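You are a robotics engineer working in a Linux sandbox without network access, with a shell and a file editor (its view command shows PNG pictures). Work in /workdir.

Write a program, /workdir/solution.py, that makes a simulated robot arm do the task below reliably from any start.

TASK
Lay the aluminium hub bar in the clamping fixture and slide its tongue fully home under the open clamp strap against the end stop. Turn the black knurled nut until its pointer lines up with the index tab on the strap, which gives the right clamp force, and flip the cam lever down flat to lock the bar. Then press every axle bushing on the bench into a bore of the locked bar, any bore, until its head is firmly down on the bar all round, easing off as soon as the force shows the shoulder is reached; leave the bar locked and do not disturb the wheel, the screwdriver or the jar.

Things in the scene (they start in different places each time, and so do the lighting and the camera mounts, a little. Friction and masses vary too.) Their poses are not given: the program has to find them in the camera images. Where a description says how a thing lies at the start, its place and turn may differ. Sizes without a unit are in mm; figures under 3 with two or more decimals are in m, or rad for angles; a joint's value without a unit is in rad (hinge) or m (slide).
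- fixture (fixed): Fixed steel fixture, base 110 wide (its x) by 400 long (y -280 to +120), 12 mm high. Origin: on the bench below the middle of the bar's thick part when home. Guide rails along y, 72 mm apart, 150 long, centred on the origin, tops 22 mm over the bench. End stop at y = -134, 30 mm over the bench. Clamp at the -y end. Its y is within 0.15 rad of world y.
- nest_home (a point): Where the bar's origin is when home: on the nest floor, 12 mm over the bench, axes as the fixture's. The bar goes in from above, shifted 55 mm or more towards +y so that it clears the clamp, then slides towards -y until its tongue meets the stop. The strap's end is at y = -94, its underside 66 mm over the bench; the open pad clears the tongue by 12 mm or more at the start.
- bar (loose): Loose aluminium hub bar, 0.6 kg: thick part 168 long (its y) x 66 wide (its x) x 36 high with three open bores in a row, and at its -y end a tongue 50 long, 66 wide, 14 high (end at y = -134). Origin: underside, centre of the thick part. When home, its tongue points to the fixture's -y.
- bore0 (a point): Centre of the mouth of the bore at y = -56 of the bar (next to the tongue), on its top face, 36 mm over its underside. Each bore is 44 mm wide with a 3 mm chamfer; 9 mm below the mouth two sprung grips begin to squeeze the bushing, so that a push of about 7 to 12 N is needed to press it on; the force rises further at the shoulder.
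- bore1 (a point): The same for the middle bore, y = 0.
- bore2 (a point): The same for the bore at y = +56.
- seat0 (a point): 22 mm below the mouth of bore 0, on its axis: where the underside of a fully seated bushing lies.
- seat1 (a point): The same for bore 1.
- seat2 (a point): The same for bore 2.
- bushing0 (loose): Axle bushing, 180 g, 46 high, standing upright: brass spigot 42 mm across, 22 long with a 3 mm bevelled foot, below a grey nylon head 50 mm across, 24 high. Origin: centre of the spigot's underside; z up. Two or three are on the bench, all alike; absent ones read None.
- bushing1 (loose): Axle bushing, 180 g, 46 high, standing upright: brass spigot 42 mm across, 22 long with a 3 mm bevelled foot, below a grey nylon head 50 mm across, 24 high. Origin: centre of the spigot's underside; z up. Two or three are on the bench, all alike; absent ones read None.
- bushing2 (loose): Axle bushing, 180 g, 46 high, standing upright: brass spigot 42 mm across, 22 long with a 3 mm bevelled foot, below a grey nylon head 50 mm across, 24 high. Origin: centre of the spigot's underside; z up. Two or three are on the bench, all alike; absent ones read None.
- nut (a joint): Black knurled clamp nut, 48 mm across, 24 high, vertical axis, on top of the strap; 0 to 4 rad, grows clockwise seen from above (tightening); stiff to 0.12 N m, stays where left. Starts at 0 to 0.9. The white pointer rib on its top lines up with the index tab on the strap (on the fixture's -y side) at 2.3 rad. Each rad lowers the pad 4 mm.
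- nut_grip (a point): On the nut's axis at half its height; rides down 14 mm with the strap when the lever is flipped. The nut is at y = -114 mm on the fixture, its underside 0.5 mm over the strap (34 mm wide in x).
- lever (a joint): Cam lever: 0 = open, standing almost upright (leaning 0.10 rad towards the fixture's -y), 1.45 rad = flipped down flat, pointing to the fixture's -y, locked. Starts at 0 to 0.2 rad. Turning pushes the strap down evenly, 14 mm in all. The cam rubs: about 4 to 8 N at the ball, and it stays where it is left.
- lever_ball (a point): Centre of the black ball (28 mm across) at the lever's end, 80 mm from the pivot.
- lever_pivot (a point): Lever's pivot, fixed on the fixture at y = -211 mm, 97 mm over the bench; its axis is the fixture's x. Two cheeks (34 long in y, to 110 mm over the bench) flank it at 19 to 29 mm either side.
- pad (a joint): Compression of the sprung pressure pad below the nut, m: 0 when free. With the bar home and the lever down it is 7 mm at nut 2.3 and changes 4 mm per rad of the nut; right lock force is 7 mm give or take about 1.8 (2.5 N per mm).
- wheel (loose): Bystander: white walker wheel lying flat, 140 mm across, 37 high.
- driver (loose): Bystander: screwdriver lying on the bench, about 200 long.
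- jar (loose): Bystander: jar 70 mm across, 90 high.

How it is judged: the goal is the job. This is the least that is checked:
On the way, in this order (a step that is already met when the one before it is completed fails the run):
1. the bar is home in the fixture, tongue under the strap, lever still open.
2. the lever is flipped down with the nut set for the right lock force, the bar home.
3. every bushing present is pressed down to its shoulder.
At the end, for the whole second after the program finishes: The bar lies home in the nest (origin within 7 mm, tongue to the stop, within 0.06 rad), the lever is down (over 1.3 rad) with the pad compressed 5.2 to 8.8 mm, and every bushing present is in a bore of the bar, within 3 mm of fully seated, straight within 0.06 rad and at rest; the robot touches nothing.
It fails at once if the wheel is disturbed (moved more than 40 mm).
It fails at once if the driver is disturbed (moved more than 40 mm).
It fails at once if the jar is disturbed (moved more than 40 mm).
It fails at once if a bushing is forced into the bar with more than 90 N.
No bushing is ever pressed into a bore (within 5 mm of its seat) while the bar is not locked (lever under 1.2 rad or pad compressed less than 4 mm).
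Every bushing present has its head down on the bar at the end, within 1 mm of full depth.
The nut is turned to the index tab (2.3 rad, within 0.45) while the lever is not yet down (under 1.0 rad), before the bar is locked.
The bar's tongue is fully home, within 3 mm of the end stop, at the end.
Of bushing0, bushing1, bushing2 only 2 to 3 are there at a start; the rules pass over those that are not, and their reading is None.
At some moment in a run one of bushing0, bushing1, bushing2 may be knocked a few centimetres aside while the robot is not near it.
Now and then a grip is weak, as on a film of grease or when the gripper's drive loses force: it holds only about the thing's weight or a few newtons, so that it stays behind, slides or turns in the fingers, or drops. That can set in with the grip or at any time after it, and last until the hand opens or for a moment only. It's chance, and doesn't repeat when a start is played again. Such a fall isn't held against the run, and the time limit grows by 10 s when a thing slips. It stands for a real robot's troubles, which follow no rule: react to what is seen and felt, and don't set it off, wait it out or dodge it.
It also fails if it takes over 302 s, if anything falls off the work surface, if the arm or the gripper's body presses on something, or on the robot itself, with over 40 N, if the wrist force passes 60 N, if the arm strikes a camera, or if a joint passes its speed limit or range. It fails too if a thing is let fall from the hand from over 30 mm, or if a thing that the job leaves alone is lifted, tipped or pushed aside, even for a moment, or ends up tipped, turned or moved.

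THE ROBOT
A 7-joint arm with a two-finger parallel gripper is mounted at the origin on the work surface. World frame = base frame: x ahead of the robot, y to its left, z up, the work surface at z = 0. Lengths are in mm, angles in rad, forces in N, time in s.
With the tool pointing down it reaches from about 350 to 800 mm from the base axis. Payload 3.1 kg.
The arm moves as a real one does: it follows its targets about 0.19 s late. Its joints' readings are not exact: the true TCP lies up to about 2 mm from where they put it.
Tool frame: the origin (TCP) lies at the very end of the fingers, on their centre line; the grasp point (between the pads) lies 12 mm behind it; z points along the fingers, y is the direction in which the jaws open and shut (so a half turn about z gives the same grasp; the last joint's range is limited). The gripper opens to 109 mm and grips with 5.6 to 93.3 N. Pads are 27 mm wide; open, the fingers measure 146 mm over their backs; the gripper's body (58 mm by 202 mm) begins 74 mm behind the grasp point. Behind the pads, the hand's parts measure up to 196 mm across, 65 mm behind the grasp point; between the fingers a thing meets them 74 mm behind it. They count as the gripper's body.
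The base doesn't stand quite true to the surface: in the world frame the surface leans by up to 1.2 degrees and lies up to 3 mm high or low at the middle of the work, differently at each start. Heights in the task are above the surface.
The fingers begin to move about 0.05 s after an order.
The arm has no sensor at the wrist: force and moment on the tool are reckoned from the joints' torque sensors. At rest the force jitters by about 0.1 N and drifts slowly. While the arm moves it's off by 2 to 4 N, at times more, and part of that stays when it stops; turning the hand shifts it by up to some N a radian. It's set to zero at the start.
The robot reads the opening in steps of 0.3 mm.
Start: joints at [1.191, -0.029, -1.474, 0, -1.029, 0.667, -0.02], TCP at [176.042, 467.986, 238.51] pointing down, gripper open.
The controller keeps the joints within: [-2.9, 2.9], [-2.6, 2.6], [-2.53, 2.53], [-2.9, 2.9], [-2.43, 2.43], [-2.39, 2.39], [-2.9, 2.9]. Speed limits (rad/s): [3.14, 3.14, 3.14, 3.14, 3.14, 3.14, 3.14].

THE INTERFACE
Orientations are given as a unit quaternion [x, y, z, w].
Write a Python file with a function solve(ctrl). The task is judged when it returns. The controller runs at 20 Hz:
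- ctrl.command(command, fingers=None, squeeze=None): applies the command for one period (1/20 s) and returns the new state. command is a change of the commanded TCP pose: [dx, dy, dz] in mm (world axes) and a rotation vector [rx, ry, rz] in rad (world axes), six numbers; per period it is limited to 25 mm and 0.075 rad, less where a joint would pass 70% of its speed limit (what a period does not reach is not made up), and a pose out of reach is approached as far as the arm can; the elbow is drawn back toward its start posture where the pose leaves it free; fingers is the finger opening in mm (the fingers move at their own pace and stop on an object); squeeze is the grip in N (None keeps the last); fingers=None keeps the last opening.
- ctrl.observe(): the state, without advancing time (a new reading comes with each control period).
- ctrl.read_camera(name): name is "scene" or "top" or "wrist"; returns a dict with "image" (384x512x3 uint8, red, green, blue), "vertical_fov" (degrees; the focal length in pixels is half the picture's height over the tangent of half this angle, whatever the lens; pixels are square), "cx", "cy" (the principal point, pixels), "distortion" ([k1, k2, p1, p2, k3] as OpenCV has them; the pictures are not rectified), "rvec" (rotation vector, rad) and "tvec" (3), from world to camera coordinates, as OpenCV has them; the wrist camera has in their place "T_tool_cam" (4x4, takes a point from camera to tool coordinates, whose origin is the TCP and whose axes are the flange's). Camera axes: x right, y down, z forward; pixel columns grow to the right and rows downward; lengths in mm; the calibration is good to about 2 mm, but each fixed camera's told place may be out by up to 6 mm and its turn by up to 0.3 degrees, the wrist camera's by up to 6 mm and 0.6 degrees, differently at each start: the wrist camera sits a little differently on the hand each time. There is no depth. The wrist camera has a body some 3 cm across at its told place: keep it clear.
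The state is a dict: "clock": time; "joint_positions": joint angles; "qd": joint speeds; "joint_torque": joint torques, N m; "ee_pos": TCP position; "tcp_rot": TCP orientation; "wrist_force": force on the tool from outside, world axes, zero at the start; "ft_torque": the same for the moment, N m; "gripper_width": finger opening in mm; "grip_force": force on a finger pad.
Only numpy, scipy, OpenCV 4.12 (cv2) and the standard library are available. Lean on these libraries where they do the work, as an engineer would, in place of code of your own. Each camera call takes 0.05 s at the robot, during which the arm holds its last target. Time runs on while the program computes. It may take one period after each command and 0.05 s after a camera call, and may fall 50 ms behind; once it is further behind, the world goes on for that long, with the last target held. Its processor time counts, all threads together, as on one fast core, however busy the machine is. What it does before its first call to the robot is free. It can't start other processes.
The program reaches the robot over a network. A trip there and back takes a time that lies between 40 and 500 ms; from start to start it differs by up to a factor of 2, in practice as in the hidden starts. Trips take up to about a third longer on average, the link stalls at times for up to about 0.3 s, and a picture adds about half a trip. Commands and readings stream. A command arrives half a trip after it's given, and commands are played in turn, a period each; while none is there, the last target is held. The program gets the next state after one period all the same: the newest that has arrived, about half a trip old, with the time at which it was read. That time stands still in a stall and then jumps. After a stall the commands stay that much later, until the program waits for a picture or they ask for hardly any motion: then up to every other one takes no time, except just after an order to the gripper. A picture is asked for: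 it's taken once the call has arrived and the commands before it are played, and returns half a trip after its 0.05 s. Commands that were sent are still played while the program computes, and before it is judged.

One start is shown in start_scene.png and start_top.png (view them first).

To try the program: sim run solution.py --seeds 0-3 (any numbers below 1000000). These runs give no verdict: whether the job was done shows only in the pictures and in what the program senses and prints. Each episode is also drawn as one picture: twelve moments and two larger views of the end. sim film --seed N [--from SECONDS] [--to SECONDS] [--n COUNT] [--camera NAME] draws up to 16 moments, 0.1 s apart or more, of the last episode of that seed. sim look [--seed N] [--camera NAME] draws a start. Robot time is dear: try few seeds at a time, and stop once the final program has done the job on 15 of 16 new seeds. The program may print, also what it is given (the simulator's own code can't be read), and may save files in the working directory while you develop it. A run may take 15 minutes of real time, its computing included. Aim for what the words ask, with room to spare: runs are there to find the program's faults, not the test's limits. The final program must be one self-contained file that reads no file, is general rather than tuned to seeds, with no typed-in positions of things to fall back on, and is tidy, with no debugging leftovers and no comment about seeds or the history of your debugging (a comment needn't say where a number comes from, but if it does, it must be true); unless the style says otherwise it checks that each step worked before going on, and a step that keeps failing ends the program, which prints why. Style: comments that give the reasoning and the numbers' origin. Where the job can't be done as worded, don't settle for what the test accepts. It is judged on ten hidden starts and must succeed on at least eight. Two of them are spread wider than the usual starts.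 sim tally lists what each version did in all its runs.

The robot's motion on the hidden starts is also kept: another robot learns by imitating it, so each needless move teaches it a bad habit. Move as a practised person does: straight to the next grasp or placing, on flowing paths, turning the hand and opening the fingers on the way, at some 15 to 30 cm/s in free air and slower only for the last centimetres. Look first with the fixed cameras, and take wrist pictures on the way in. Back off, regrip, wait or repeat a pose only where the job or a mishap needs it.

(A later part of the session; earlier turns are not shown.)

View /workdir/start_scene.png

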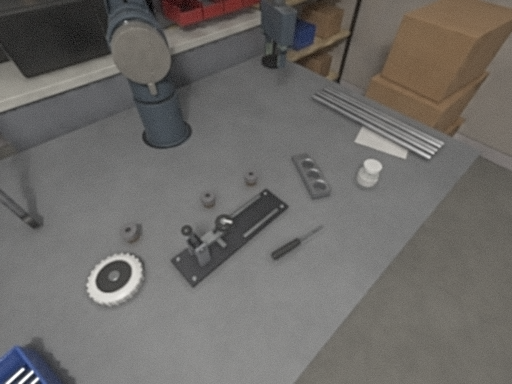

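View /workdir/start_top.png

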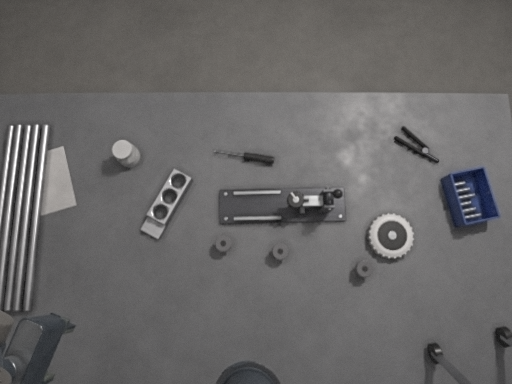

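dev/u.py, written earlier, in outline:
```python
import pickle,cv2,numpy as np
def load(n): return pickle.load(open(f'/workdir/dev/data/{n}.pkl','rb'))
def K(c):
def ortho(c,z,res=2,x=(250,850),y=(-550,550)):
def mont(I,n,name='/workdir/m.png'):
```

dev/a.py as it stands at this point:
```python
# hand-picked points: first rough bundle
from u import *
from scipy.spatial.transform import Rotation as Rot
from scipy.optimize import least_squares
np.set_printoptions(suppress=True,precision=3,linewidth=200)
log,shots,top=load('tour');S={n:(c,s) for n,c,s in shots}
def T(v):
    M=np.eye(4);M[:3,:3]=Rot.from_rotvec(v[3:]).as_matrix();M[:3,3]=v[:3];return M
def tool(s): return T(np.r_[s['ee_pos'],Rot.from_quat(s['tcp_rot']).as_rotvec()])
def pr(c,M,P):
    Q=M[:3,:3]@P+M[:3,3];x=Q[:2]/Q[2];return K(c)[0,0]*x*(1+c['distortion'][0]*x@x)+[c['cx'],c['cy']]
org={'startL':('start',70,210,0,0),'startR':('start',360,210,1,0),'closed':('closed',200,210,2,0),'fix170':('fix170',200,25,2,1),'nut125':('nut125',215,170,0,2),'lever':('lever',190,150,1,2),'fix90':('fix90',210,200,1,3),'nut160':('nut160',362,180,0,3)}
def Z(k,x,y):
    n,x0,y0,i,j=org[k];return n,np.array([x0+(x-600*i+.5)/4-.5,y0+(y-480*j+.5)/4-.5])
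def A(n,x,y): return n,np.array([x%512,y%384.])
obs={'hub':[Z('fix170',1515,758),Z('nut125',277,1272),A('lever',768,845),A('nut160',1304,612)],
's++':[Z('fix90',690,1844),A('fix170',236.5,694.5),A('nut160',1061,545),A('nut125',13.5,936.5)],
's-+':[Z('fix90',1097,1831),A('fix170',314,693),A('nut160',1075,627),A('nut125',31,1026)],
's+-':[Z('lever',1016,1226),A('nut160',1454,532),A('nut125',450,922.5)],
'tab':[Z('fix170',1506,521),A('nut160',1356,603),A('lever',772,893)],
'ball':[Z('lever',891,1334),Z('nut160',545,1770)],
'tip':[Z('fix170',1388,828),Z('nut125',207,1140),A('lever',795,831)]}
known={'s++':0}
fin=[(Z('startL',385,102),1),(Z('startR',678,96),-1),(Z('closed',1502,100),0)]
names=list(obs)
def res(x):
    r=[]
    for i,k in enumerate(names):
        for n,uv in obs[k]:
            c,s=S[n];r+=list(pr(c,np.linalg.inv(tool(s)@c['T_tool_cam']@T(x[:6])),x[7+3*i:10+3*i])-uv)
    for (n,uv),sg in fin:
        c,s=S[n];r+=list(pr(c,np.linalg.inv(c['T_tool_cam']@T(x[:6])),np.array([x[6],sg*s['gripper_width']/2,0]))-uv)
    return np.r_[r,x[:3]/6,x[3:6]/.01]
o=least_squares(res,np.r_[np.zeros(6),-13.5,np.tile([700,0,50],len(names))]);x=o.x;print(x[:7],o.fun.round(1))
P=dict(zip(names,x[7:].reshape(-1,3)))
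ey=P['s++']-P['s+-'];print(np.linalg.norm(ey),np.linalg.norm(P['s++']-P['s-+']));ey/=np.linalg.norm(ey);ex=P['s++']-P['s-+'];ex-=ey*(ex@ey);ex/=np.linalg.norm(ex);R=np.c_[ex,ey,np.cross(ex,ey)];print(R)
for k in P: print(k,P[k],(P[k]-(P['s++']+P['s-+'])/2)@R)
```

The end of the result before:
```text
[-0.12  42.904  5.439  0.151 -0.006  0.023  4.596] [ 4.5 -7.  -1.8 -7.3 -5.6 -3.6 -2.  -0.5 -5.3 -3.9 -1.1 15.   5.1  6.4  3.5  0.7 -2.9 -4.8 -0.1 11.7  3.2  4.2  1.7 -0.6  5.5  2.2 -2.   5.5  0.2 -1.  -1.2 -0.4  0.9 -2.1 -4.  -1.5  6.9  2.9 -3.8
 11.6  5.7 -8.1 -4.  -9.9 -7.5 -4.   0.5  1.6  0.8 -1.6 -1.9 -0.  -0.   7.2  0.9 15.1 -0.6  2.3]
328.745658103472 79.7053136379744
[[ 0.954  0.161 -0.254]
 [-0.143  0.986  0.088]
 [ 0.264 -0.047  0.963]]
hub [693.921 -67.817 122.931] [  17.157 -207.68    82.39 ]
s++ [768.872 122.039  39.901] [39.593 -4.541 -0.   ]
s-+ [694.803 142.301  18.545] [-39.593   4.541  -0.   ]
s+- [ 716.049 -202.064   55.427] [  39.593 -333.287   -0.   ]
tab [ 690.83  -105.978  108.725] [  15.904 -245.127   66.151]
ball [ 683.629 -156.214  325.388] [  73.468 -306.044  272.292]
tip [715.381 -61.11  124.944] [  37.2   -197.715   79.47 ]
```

```bash
cd /workdir/dev; cat >> a.py <<'E'
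print('---')
for n in S: print(n,S[n][1]['ee_pos'],S[n][1]['tcp_rot'],S[n][0]['T_tool_cam'][:3,3],S[n][0]['vertical_fov'])
for k in names:
    f=lambda p:np.concatenate([pr(S[n][0],np.linalg.inv(tool(S[n][1])@S[n][0]['T_tool_cam']),p)-uv for n,uv in obs[k]])
    o=least_squares(f,[700,0,50.]);print(k,o.x,o.fun.round(1))
for (n,uv),sg in fin: c,s=S[n];print(uv,pr(c,np.linalg.inv(c['T_tool_cam']),np.array([-13.5,sg*s['gripper_width']/2,0])))
E
python3 a.py | sed -n '/---/,$p'
```

```text
---
start [172.675 461.449 228.499] [-0.569  0.822 -0.005 -0.01 ] [ -81.87     8.02  -175.725] 55.404397947772715
bar150 [460.239 364.811 160.059] [ 0.272  0.962 -0.004  0.01 ] [ -81.87     8.02  -175.725] 55.404397947772715
bar70 [486.138 349.239  80.258] [ 0.272  0.962 -0.004  0.011] [ -81.87     8.02  -175.725] 55.404397947772715
fix170 [718.096   8.57  180.436] [ 0.766  0.643 -0.009  0.007] [ -81.87     8.02  -175.725] 55.404397947772715
fix90 [728.672  67.432 100.265] [ 0.766  0.642 -0.009  0.007] [ -81.87     8.02  -175.725] 55.404397947772715
nut160 [704.889 -64.399 170.013] [ 0.087  0.996 -0.002  0.011] [ -81.87     8.02  -175.725] 55.404397947772715
nut125 [705.116 -64.444 135.021] [ 0.087  0.996 -0.002  0.011] [ -81.87     8.02  -175.725] 55.404397947772715
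lever [ 686.745 -168.94   235.346] [-0.643  0.766  0.006  0.009] [ -81.87     8.02  -175.725] 55.404397947772715
bush130 [533.359  19.008 140.036] [ 0.     1.    -0.001  0.011] [ -81.87     8.02  -175.725] 55.404397947772715
bush70 [533.84   19.05   80.304] [ 0.     1.    -0.001  0.012] [ -81.87     8.02  -175.725] 55.404397947772715
closed [453.183  78.989  80.022] [ 0.     1.    -0.001  0.011] [ -81.87     8.02  -175.725] 55.404397947772715
touch [453.406  79.031   4.468] [-0.     1.    -0.001  0.01 ] [ -81.87     8.02  -175.725] 55.404397947772715
hub [696.479 -72.135 110.395] [-0.3 -2.1 -0.5  0.3 -0.5 -1.4 -0.5 -0.4]
s++ [766.2   132.975  26.993] [-0.3 -0.5  0.7  0.1  0.  -0.  -0.4 -0.1]
s-+ [688.359 143.605  28.25 ] [ 0.3 -0.2 -0.  -0.4  0.3 -0.4 -0.8  0.1]
s+- [ 713.506 -223.625   14.647] [-0.9 -1.3  0.9  0.1  0.2 -0.6]
tab [ 691.909 -110.311   98.151] [-1.6 -1.4 -0.3 -0.1 -2.1 -1.5]
ball [ 696.367 -136.468  335.765] [ 43.5  51.5 -66.1  81.8]
tip [719.077 -65.013 111.218] [-0.6 -2.6 -1.  -0.1 -0.7 -1.7]
[165.875 235.125] [164.258 229.163]
[379.125 233.625] [375.958 229.384]
[275.125 234.625] [270.353 229.474]
```

```bash
cd /workdir/dev; sed -i 's/np.tile(\[700,0,50\],len(names))/np.concatenate([[690,-180,180] if k=="ball" else [700,0,50] for k in names])/' a.py; python3 a.py | sed '/---/,$d'
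```

```text
[ -3.347  -3.034   1.852  -0.004   0.01   -0.001 -13.383] [ 0.6  0.8  0.5  0.1  0.4  0.4 -0.1 -0.4  0.   0.1 -0.   0.1  0.  -0.   0.1  0.   0.4  0.4 -0.4 -0.7  0.1 -0.3 -0.2  0.1 -0.3 -0.5  0.4  0.2 -0.  -0.4 -1.1  0.8  0.5  0.3 -1.1  0.5 -0.9 -1.3  1.
 -0.5  0.3  0.2  0.1 -0.1  0.3  0.   0.3 -0.8  0.4  0.8 -1.7 -0.  -0.6 -0.5  0.3 -0.4  1.  -0.1]
361.3703085157758 80.4325463776763
[[ 0.989  0.143 -0.03 ]
 [-0.144  0.989 -0.021]
 [ 0.027  0.025  0.999]]
hub [696.703 -71.949 104.396] [   2.719 -212.229   88.92 ]
s++ [766.806 133.706  21.788] [40.209 -0.757  0.   ]
s-+ [687.472 146.781  19.636] [-40.209   0.757  -0.   ]
s+- [ 715.02  -223.822   12.851] [  40.209 -362.127   -0.   ]
tab [ 692.405 -110.855   93.838] [   3.781 -251.598   79.3  ]
ball [ 679.879 -185.666  168.983] [   4.205 -325.551  156.314]
tip [719.639 -64.688 105.063] [  24.38  -201.742   88.737]
```

```bash
cd /workdir/dev; cat > vis.py <<'E'
import cv2
import numpy as np
from scipy.spatial.transform import Rotation

PI = np.pi

def wrap(a):
    return (a + PI) % (2 * PI) - PI

def rigid(x=0.0, y=0.0, z=0.0, rx=0.0, ry=0.0, rz=0.0):
    T = np.eye(4)
    T[:3, :3] = cv2.Rodrigues(np.array([rx, ry, rz], float))[0]
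    T[:3, 3] = x, y, z
    return T

def apply(T, points):
    return np.asarray(points, float) @ T[:3, :3].T + T[:3, 3]

inv = np.linalg.inv

def tool_pose(state):
    return rigid(*state["ee_pos"], *Rotation.from_quat(state["tcp_rot"]).as_rotvec())

class View:
    def __init__(self, shot, state):
        self.rgb=shot['image']
        grey = cv2.cvtColor(shot["image"], cv2.COLOR_RGB2GRAY).astype(np.float32)
        self.grey = grey
        self.focal = len(grey) / 2 / np.tan(np.radians(shot["vertical_fov"]) / 2)
        self.centre = np.array([shot["cx"], shot["cy"]])
        self.lens = np.ravel(shot["distortion"])
        self.tool, self.width = tool_pose(state), state["gripper_width"]
        self.told=shot['T_tool_cam']
    def project(self, points):
        p = points[..., :2] / points[..., 2:]
        r2=(p*p).sum(-1,keepdims=True)
        return self.centre+self.focal*p*(1+self.lens[0]*r2)
def sample(im,uv):
    m=uv.reshape(-1,uv.shape[-2],2).astype(np.float32)
    return cv2.remap(im,m,None,cv2.INTER_LINEAR,borderMode=cv2.BORDER_REPLICATE).reshape(uv.shape[:-1])
def line(a,b,n=1,sign=0,trim=.1):
    u=np.linspace(trim,1-trim,5*n).reshape(n,5,1)
    return [(p,sign) for p in np.add(a,u*np.subtract(b,a))]
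def circle(x,y,z,r,n=8,sign=0):
    a=(np.arange(5*n)*2*PI/(5*n)).reshape(n,5)
    return [(p,sign) for p in np.stack([x+r*np.cos(a),y+r*np.sin(a),z+0*a],-1)]
def normals(uv):
    t=np.gradient(uv,axis=1,edge_order=2); t/=np.linalg.norm(t,axis=-1,keepdims=True)
    return np.stack([t[...,1],-t[...,0]],-1)
def measure(v,uv,sign,reach):
    n=normals(uv); k=np.arange(-reach-1,reach+1.01,.5)
    prof=sample(v.grey,uv[:,:,None]+n[:,:,None]*k[:,None]).mean(1)
    g=(prof[:,2:]-prof[:,:-2]); g=np.where(sign[:,None]==0,abs(g),g*sign[:,None]); k=k[1:-1]
    i=(g*np.exp(-.5*(k/reach)**2))[:,1:-1].argmax(1)+1; r=np.arange(len(g))
    a,b,c=g[r,i-1],g[r,i],g[r,i+1]
    d=k[i]+.5*np.clip(.5*(a-c)/np.minimum(a-2*b+c,-1e-6),-1,1)
    return uv+n*d[:,None,None],n,b
E
cat > cal.py <<'E'
from u import *
from vis import *
from scipy.optimize import least_squares
np.set_printoptions(suppress=True,precision=4,linewidth=200)
D=dict(rw=8,sx=40,sy=102,sy2=-262,sz=15,sr=5.5,hz=103,hr=11,fx=14,fo=14.5,fs=4,px=13.4,py=0,qy=0,bx=29,dr=9,dz=46.3,br=22,bz=33)
def rect(x0,x1,y0,y1,z,nx,ny,s):
    return line((x0,y0,z),(x1,y0,z),nx,s,.2/nx)+line((x1,y0,z),(x1,y1,z),ny,s,.1/ny)+line((x1,y1,z),(x0,y1,z),nx,s,.2/nx)+line((x0,y1,z),(x0,y0,z),ny,s,.1/ny)
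def fixture(d,w):
    E=rect(36,36+d['rw'],-75,75,22,1,4,1)+rect(-36-d['rw'],-36,-75,75,22,1,4,1)
    for x in(-1,1):
        for y in(d['sy'],d['sy2']): E+=circle(x*d['sx'],y,d['sz'],d['sr'],6,1)
    return E+circle(0,-114,d['hz'],d['hr'],8,1)+rect(-55,55,-280,120,12,2,8,0)
def bar(d,w):
    E=rect(-33,33,-84,84,36,2,5,0)+line((-33,-134,14),(33,-134,14),2)+line((33,-134,14),(33,-95,14))+line((-33,-134,14),(-33,-95,14))
    for y in(-56,0,56): E+=circle(0,y,d['bz'],d['br'],8,-1)
    return E
def bush(d,w): return circle(0,0,d['dz'],d['dr'],8,-1)+circle(0,0,46,25,12,0)
def hand(d,w):
    E=[]
    for s in(1,-1):
        h=w/2
        E+=line((-d['fx'],s*(h+8),0),(-d['fx'],s*(h+14),0),1,0,.2)+line((-d['px'],s*(h+1),0),(-d['px'],s*(h+7),0),1,0,.2)
        E+=line((-d['fx'],s*(h+d['fo']),0),(-d['fx'],s*(h+d['fo']+d['fs']),-40),3)
        E+=line((d['px'],s*(h+d['qy']),-1),(d['px'],s*(h+d['qy']),-14),2)
        E+=line((-9,s*(h+d['py']),-1),(-9,s*(h+d['py']),-12),1)
    return E+line((-d['bx'],-25,-86),(-d['bx'],25,-86),3)
MOD=dict(fixture=fixture,bar=bar,bush=bush,hand=hand)
def arr(E): return np.array([p for p,s in E]),np.array([s for p,s in E])
def hidden(v,M):
    m=np.zeros((384,512),np.uint8);m[305:]=1;m[:4]=1;m[:,:4]=1;m[:,-4:]=1
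    for s in(1,-1):
        for xs,ys,zs in(((-17,16),(-3,22),(2,-70)),((-22,20),(-3,48),(-68,-86))):
            P=[(x,s*(v.width/2+y),z) for x in xs for y in ys for z in zs]
            cv2.fillConvexPoly(m,cv2.convexHull(v.project(apply(inv(M),P)).astype(np.int32)),1)
    return m
if __name__=='__main__':
    log,shots,top=load('tour');V={n:View(c,s) for n,c,s in shots}
    O=[(n,'hand') for n in('start','bar150','bar70','lever','closed','fix90')]+[(n,'fixture') for n in('fix170','fix90','nut160','nut125','lever','bush130')]+[(n,'bar') for n in('bar150','bar70','start')]+[(n,'bush') for n in('bush130','bush70','closed','touch','fix170')]
    x=np.r_[-3.347,-3.034,1.852,-.004,.01,-.001, 713,40.5,3.5,.02,0,-.144, 477,341,9,.02,0,4.16-2*PI, 528,18,3,0,0,0,list(D.values()),0,0,0,0]
    sl=dict(fixture=6,bar=12,bush=18);f0=V['start'].focal;c0=V['start'].centre.copy();k0=V['start'].lens.copy()
    def pose(x,k): p=x[sl[k]:sl[k]+6];return rigid(*p[:5])@rigid(rz=p[5])
    def uvs(x,n,k,P=None):
        v=V[n];v.focal=f0+x[-4];v.centre=c0+x[-3:-1];v.lens=k0+x[-1]
        if P is None:P=arr(MOD[k](dict(zip(D,x[24:])),v.width))[0]
        M=inv(v.told@rigid(*x[:6]))
        return v.project(apply(M if k=='hand' else M@inv(v.tool)@pose(x,k),P))
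    for k,pts in(('bar',[('bar150',(0,56,35),(796-512,95)),('bar150',(0,-56,35),(793.5-512,230)),('bar70',(0,56,35),(1320-1024,143.5))]),('bush',[('bush70',(0,0,46),(283,251)),('closed',(0,0,46),(392,118))])):
        i=[sl[k],sl[k]+1,sl[k]+2]+([sl[k]+5] if k=='bar' else [])
        def f(p): y=x.copy();y[i]=p;return np.concatenate([uvs(y,n,k,np.array(P))-uv for n,P,uv in pts])
        x[i]=least_squares(f,x[i]).x
    x0=x.copy();x0[:6]=0
    sig=np.r_[[4]*3,[.007]*3,[20]*3,.05,.05,.1,[20]*3,.05,.05,.1,[20]*3,.02,.02,.001,[3]*len(D),[1e-3]*3,1e-5]
    import sys
    if len(sys.argv)>1: sig[-4:]=5,3,3,.03
    for reach in(5,3,2,2):
        Ms=[]
        for n,k in O:
            v=V[n];uv=uvs(x,n,k);sg=arr(MOD[k](D,v.width))[1];t,nr,b=measure(v,uv,sg,reach);ok=b>4
            if k!='hand': ok&=sample(hidden(v,v.told@rigid(*x[:6])),uv).max(1)==0
            elif v.width<20: ok[[5,6,7,13,14,15,16,17,18]]=False
            elif v.width<100: ok[[16,18]]=False
            Ms.append((t,nr,ok))
        R=lambda x:[((uvs(x,n,k)-t)*nr).sum(-1).mean(1)[ok] for (n,k),(t,nr,ok) in zip(O,Ms)]
        o=least_squares(lambda x:np.r_[np.concatenate(R(x))/.4,(x-x0)/sig],x,loss='cauchy',x_scale=sig,max_nfev=25);x=o.x
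    print(x[:24].reshape(4,6),{k:round(float(a),2) for k,a in zip(D,x[24:])},x[-4:])
    I={n:cv2.resize(V[n].rgb,None,fx=2,fy=2,interpolation=cv2.INTER_CUBIC) for n in V}
    for (n,k),r,m in zip(O,R(x),Ms):
        print(n,k,len(r),np.median(abs(r)).round(2),(abs(r)>1).sum(), r.round(1) if k=='hand' else '')
        for p,e in zip(uvs(x,n,k)[m[2]],r):
            for q in p: cv2.circle(I[n],tuple(((q*2+.5)*16).astype(int)),12,(0,255,0) if abs(e)<.7 else(255,0,0),-1,cv2.LINE_AA,4)
    mont([I[n] for n in('bar70','fix170','nut125','lever')],2)
E
time python3 cal.py 1 | head -5;python3 cal.py
```

View /workdir/m.png

```text
[[ -3.1538  -0.9912   0.8484  -0.0009   0.0086   0.0032]
 [713.1267  42.489    2.1173   0.0116   0.0029  -0.1455]
 [475.9694 337.6387   6.2395  -0.0061   0.0149  -2.1243]
 [527.0027  12.7278   3.1785   0.0385  -0.0792   0.    ]] {'rw': 9.91, 'sx': 39.99, 'sy': 99.79, 'sy2': -261.93, 'sz': 17.5, 'sr': 5.93, 'hz': 106.52, 'hr': 9.9, 'fx': 13.43, 'fo': 16.19, 'fs': 1.56, 'px': 12.41, 'py': 0.16, 'qy': -0.1, 'bx': 27.98, 'dr': 9.1, 'dz': 46.81, 'br': 23.9, 'bz': 35.56} [ 0.0562 -0.4037  1.0195  0.0004]
start hand 16 0.2 1 [-0.2 -0.1 -0.  -0.2 -0.3 -0.1 -0.1  0.1 -0.2 -0.9 -0.1 -0.1 -0.4  0.4  0.3  1.5]
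[[ -3.144   -1.0681   0.8741   0.0017   0.0096   0.0033]
 [713.1267  42.4773   2.2052   0.0113   0.0029  -0.1457]
 [476.0261 337.5957   6.3865  -0.0076   0.0151  -2.1244]
 [527.1818  12.6648   3.4246   0.0364  -0.0819   0.    ]] {'rw': 9.89, 'sx': 39.98, 'sy': 99.77, 'sy2': -261.96, 'sz': 17.41, 'sr': 5.93, 'hz': 106.31, 'hr': 9.9, 'fx': 13.45, 'fo': 16.18, 'fs': 1.56, 'px': 12.44, 'py': 1.36, 'qy': -0.08, 'bx': 27.23, 'dr': 9.09, 'dz': 46.77, 'br': 23.9, 'bz': 35.52} [ 0. -0.  0.  0.]
start hand 16 0.2 1 [-0.2 -0.1 -0.  -0.2 -0.3 -0.1 -0.1 -2.1 -0.2 -0.9 -0.1 -0.1 -0.4  0.4  0.3  0.8]
bar150 hand 18 0.18 3 [-0.1 -0.5 -0.  -0.2 -0.3 -0.1 -0.1 -2.1 -0.1 -0.9 -0.1  0.  -0.2 -0.4 -0.9 -0.2  2.5  2.6]
bar70 hand 17 0.16 1 [-0.2 -0.5 -0.  -0.2 -0.3 -0.1 -0.1 -2.1 -0.1 -0.9 -0.1 -0.  -0.2 -0.4 -0.8 -0.   0.1]
lever hand 16 0.19 1 [-0.2  0.1  0.2  0.   0.1  0.2  0.3 -2.5 -0.4 -0.6  0.1  0.1  0.1  0.1  0.3 -0.2]
closed hand 10 0.26 0 [-0.1 -0.5  0.8  0.9  0.8 -0.1  0.1  0.1  0.3  0.2]
fix90 hand 17 0.26 3 [-0.1 -0.9 -0.1 -0.3  0.5  1.1  1.1  0.3 -0.2 -0.9 -0.1  0.  -0.2  0.  -0.   2.6 -0.3]
fix170 fixture 39 0.18 1 
fix90 fixture 35 0.17 3 
nut160 fixture 57 0.26 7 
nut125 fixture 54 0.17 6 
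lever fixture 34 0.22 1 
bush130 fixture 16 0.66 5 
bar150 bar 42 0.26 12 
bar70 bar 28 0.18 7 
start bar 6 0.35 2 
bush130 bush 19 0.17 5 
bush70 bush 20 0.7 6 
closed bush 16 0.35 4 
touch bush 14 0.6 5 
fix170 bush 18 0.24 2 

real	0m14.938s
user	0m31.205s
sys	0m0.351s
```

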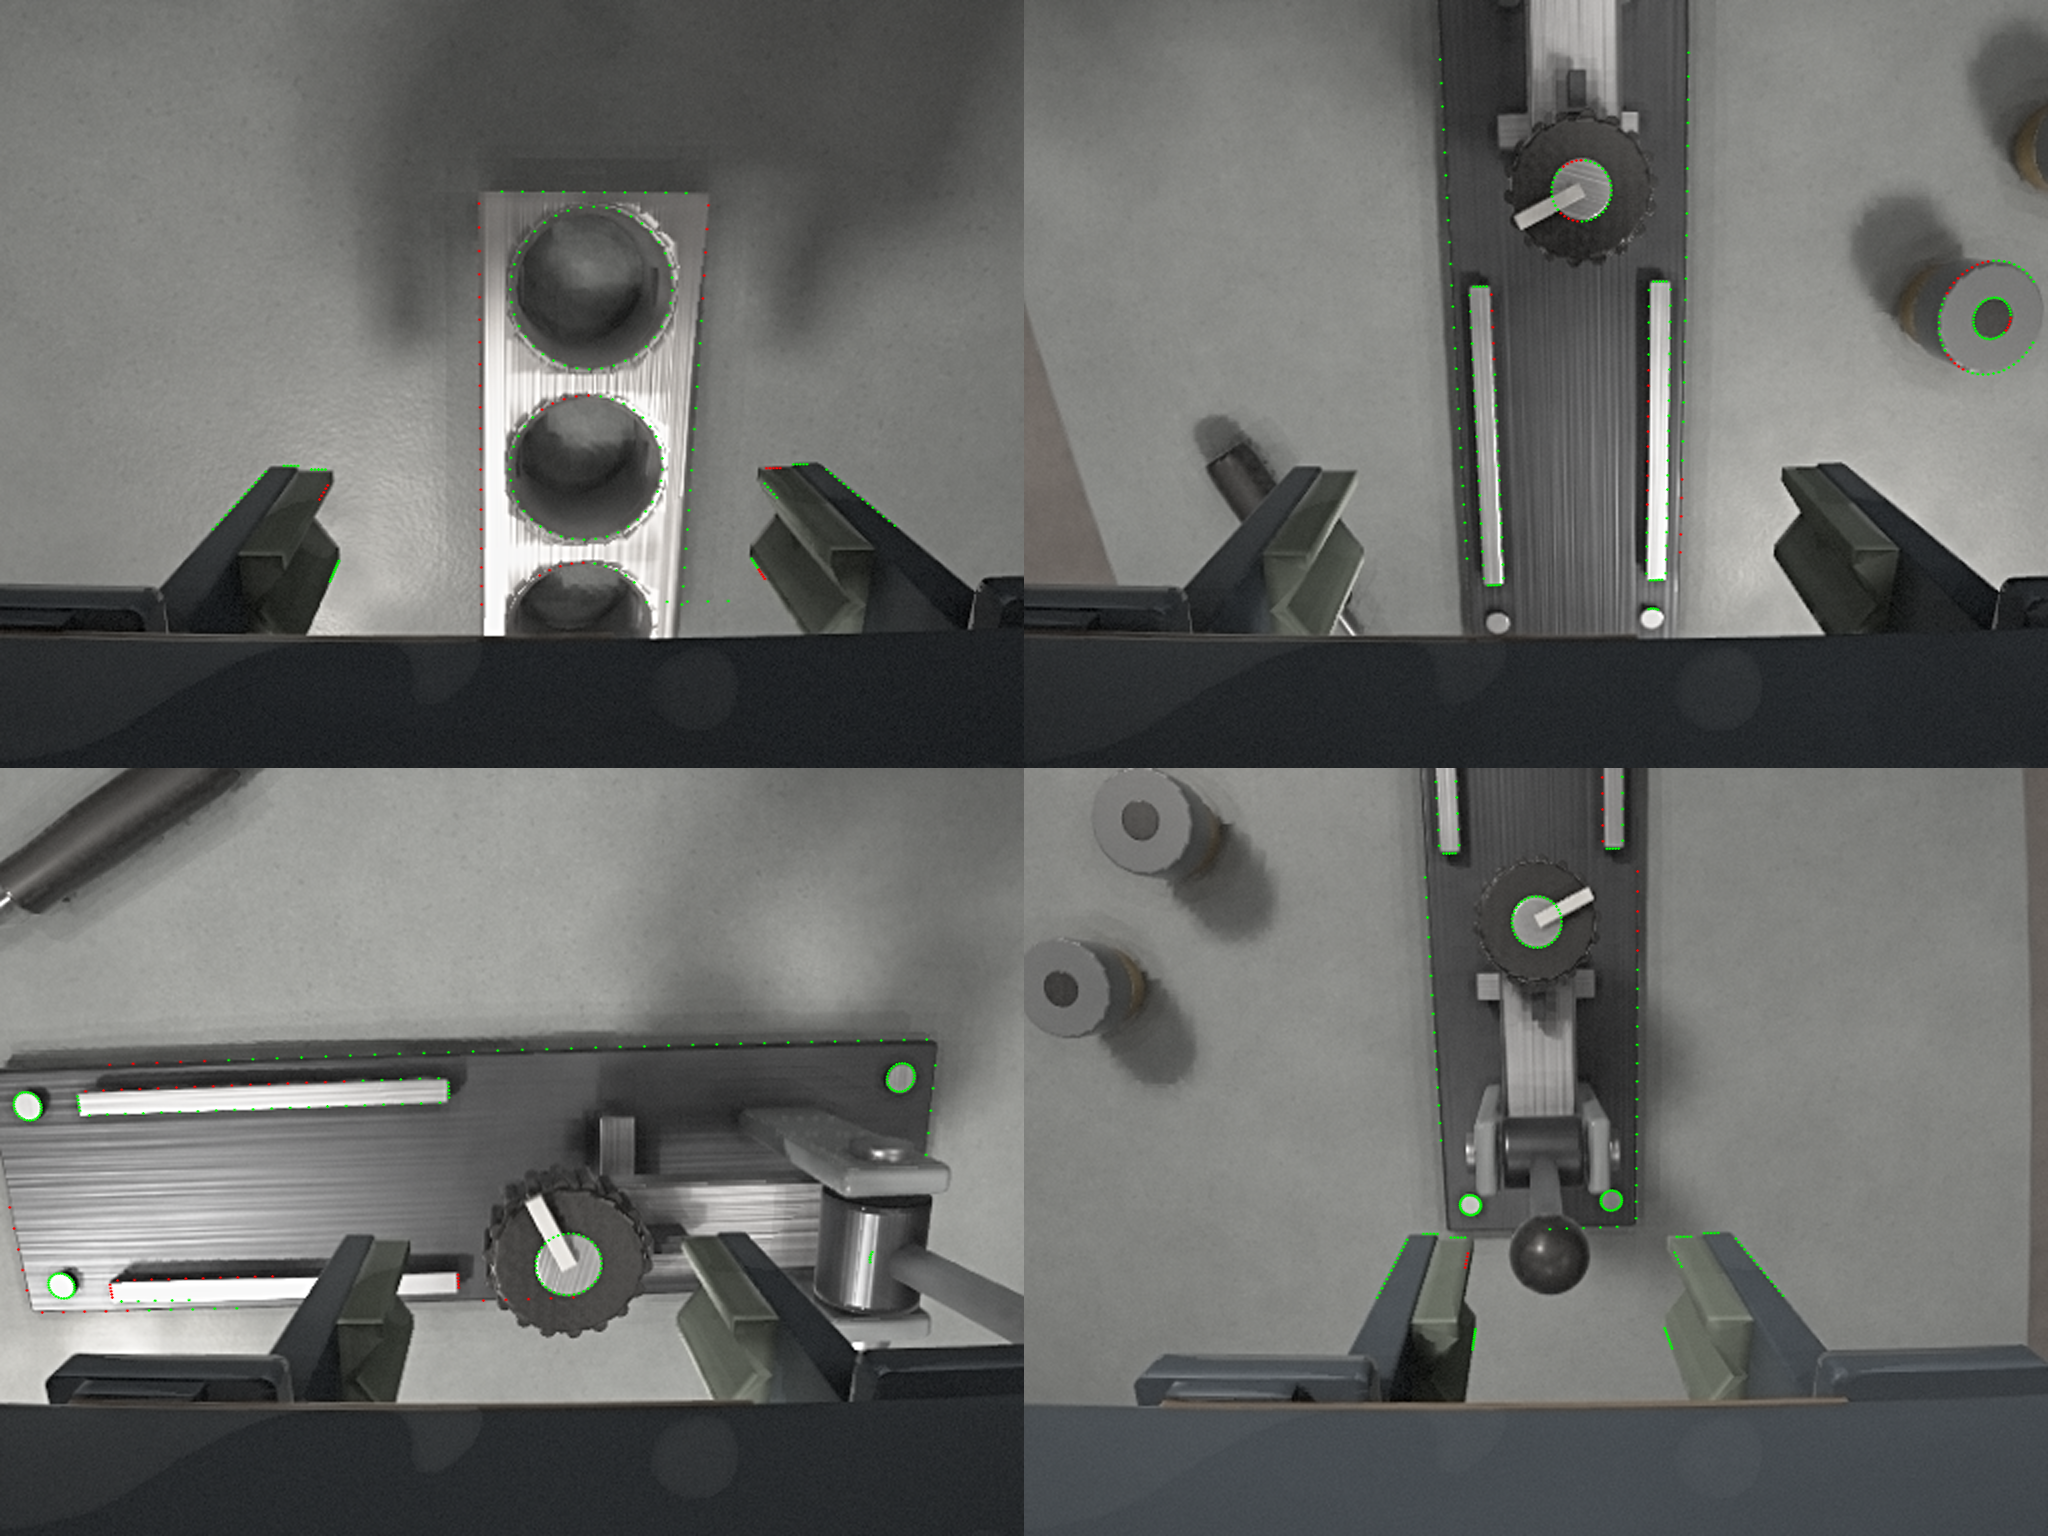

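```bash
cd /workdir/dev; cat > a.py <<'E'
from cal import *
log,shots,top=load('tour');V={n:View(c,s) for n,c,s in shots}
m=rigid(-3.144,-1.0681,0.8741,0.0017,0.0096,0.0033)
P=lambda p:rigid(*p[:5])@rigid(rz=p[5])
F=P([713.1267,42.4773,2.2052,0.0113,0.0029,-0.1457]);B=P([476.0261,337.5957,6.3865,.0113,.003,-2.1244]);U=P([527.18,12.66,3.4,.011,.003,0])
def o(n,T,z,cx,cy,h):
    v=V[n];g=np.linspace(-h,h,451);X,Y=np.meshgrid(cx+g,cy-g)
    uv=v.project(apply(inv(v.tool@v.told@m)@T,np.dstack([X,Y,0*X+z]))).astype(np.float32)
    im=cv2.remap(v.rgb,uv,None,cv2.INTER_CUBIC);im=(255*(im/255)**.7).astype(np.uint8)
    st=5 if h<40 else 11
    for a in np.arange(-(h//st)*st,h+1,st):
        for b in np.arange(-(h//st)*st,h+1,st): cv2.circle(im,(round(225+a/h*225),round(225+b/h*225)),1,(255,0,0),-1)
    return im
mont([o(n,F,94,0,-145,20) for n in('fix170','nut160','nut125','lever')]+[o(n,B,36,0,y,50) for n in('bar70','bar150') for y in(44,-33)]+[o(n,U,46,0,0,35) for n in('bush130','bush70','closed','touch')],4)
E
python3 a.py
```

View /workdir/m.png

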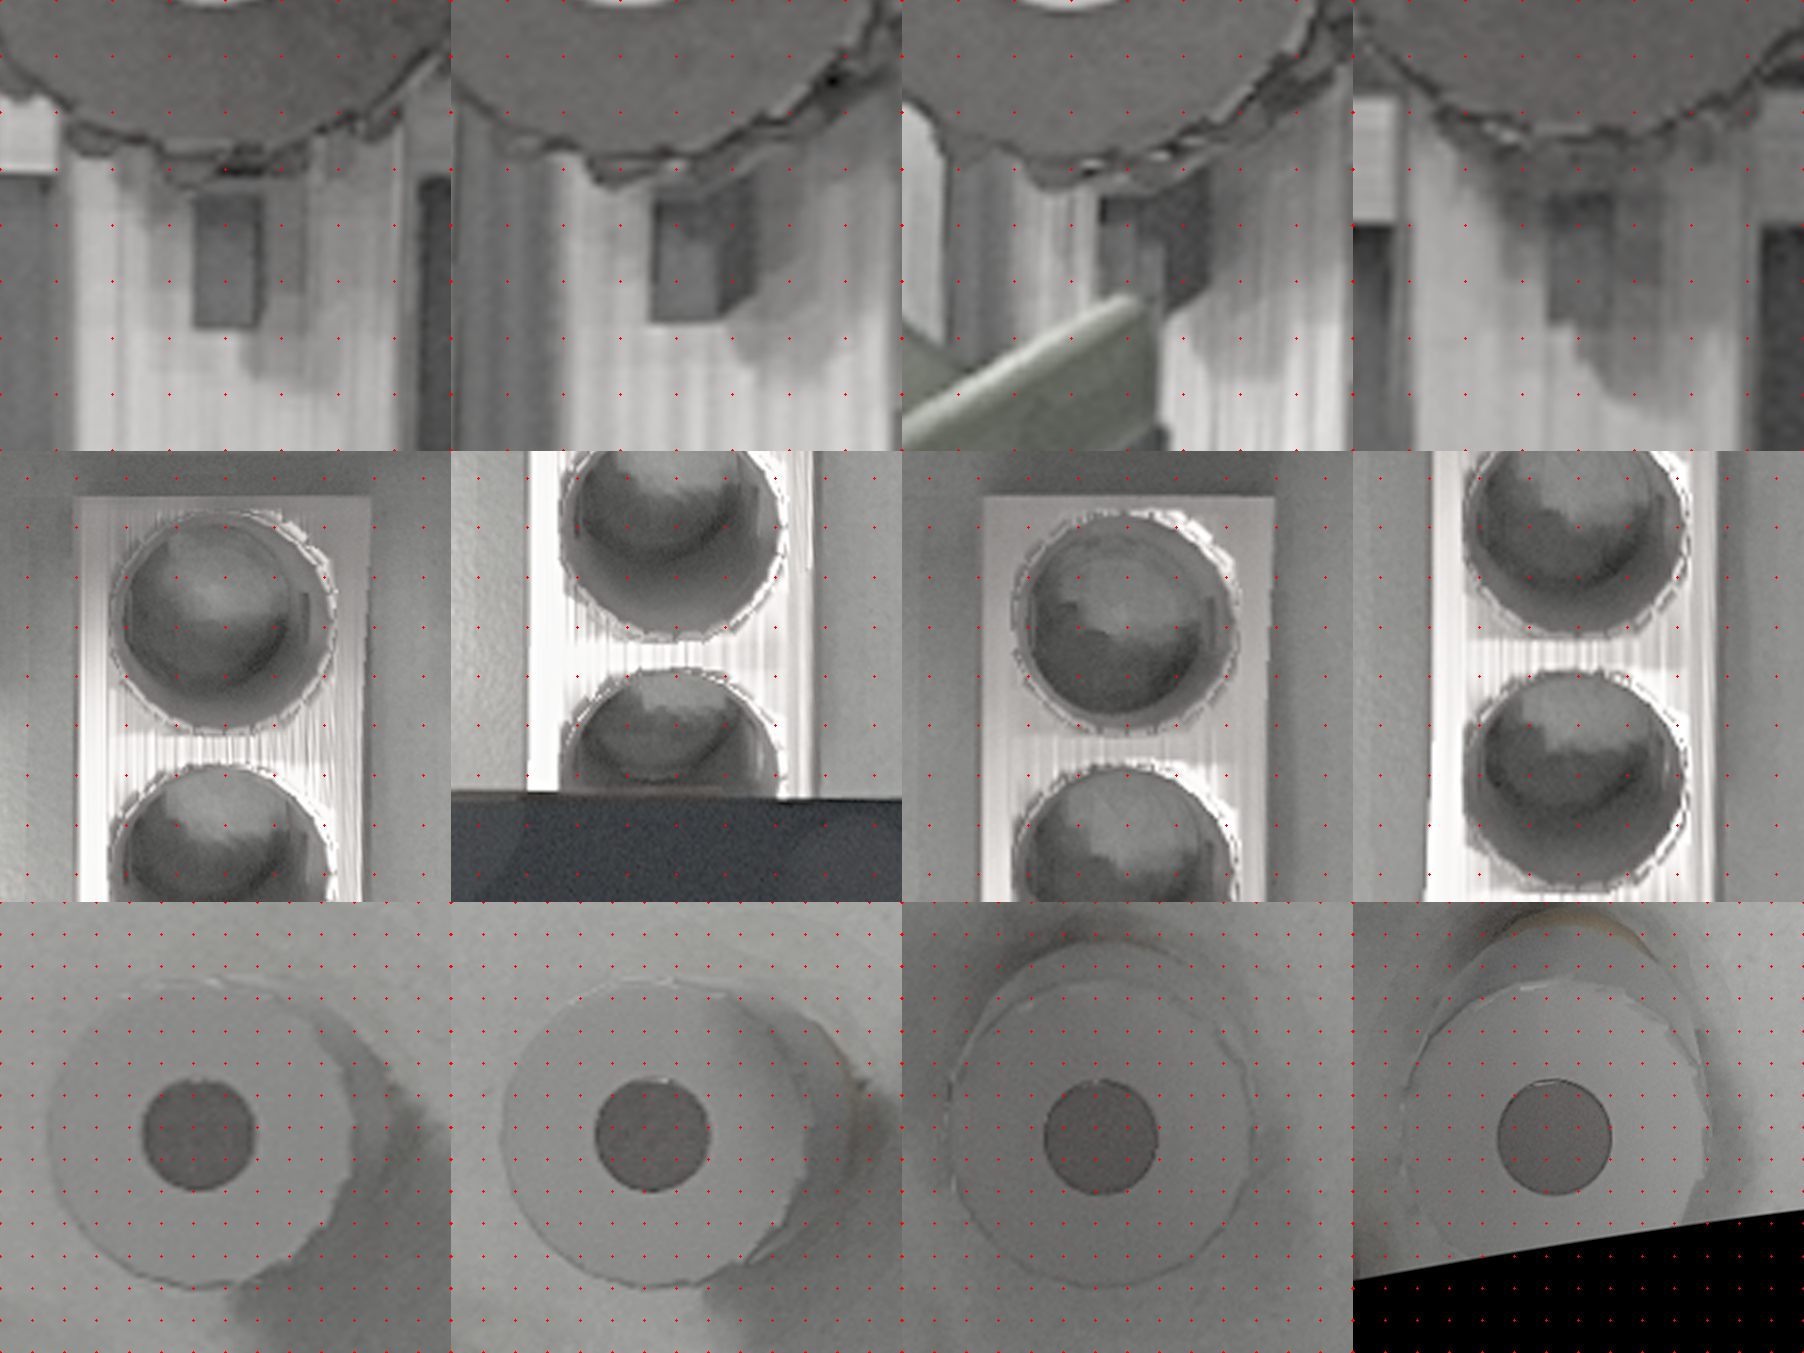

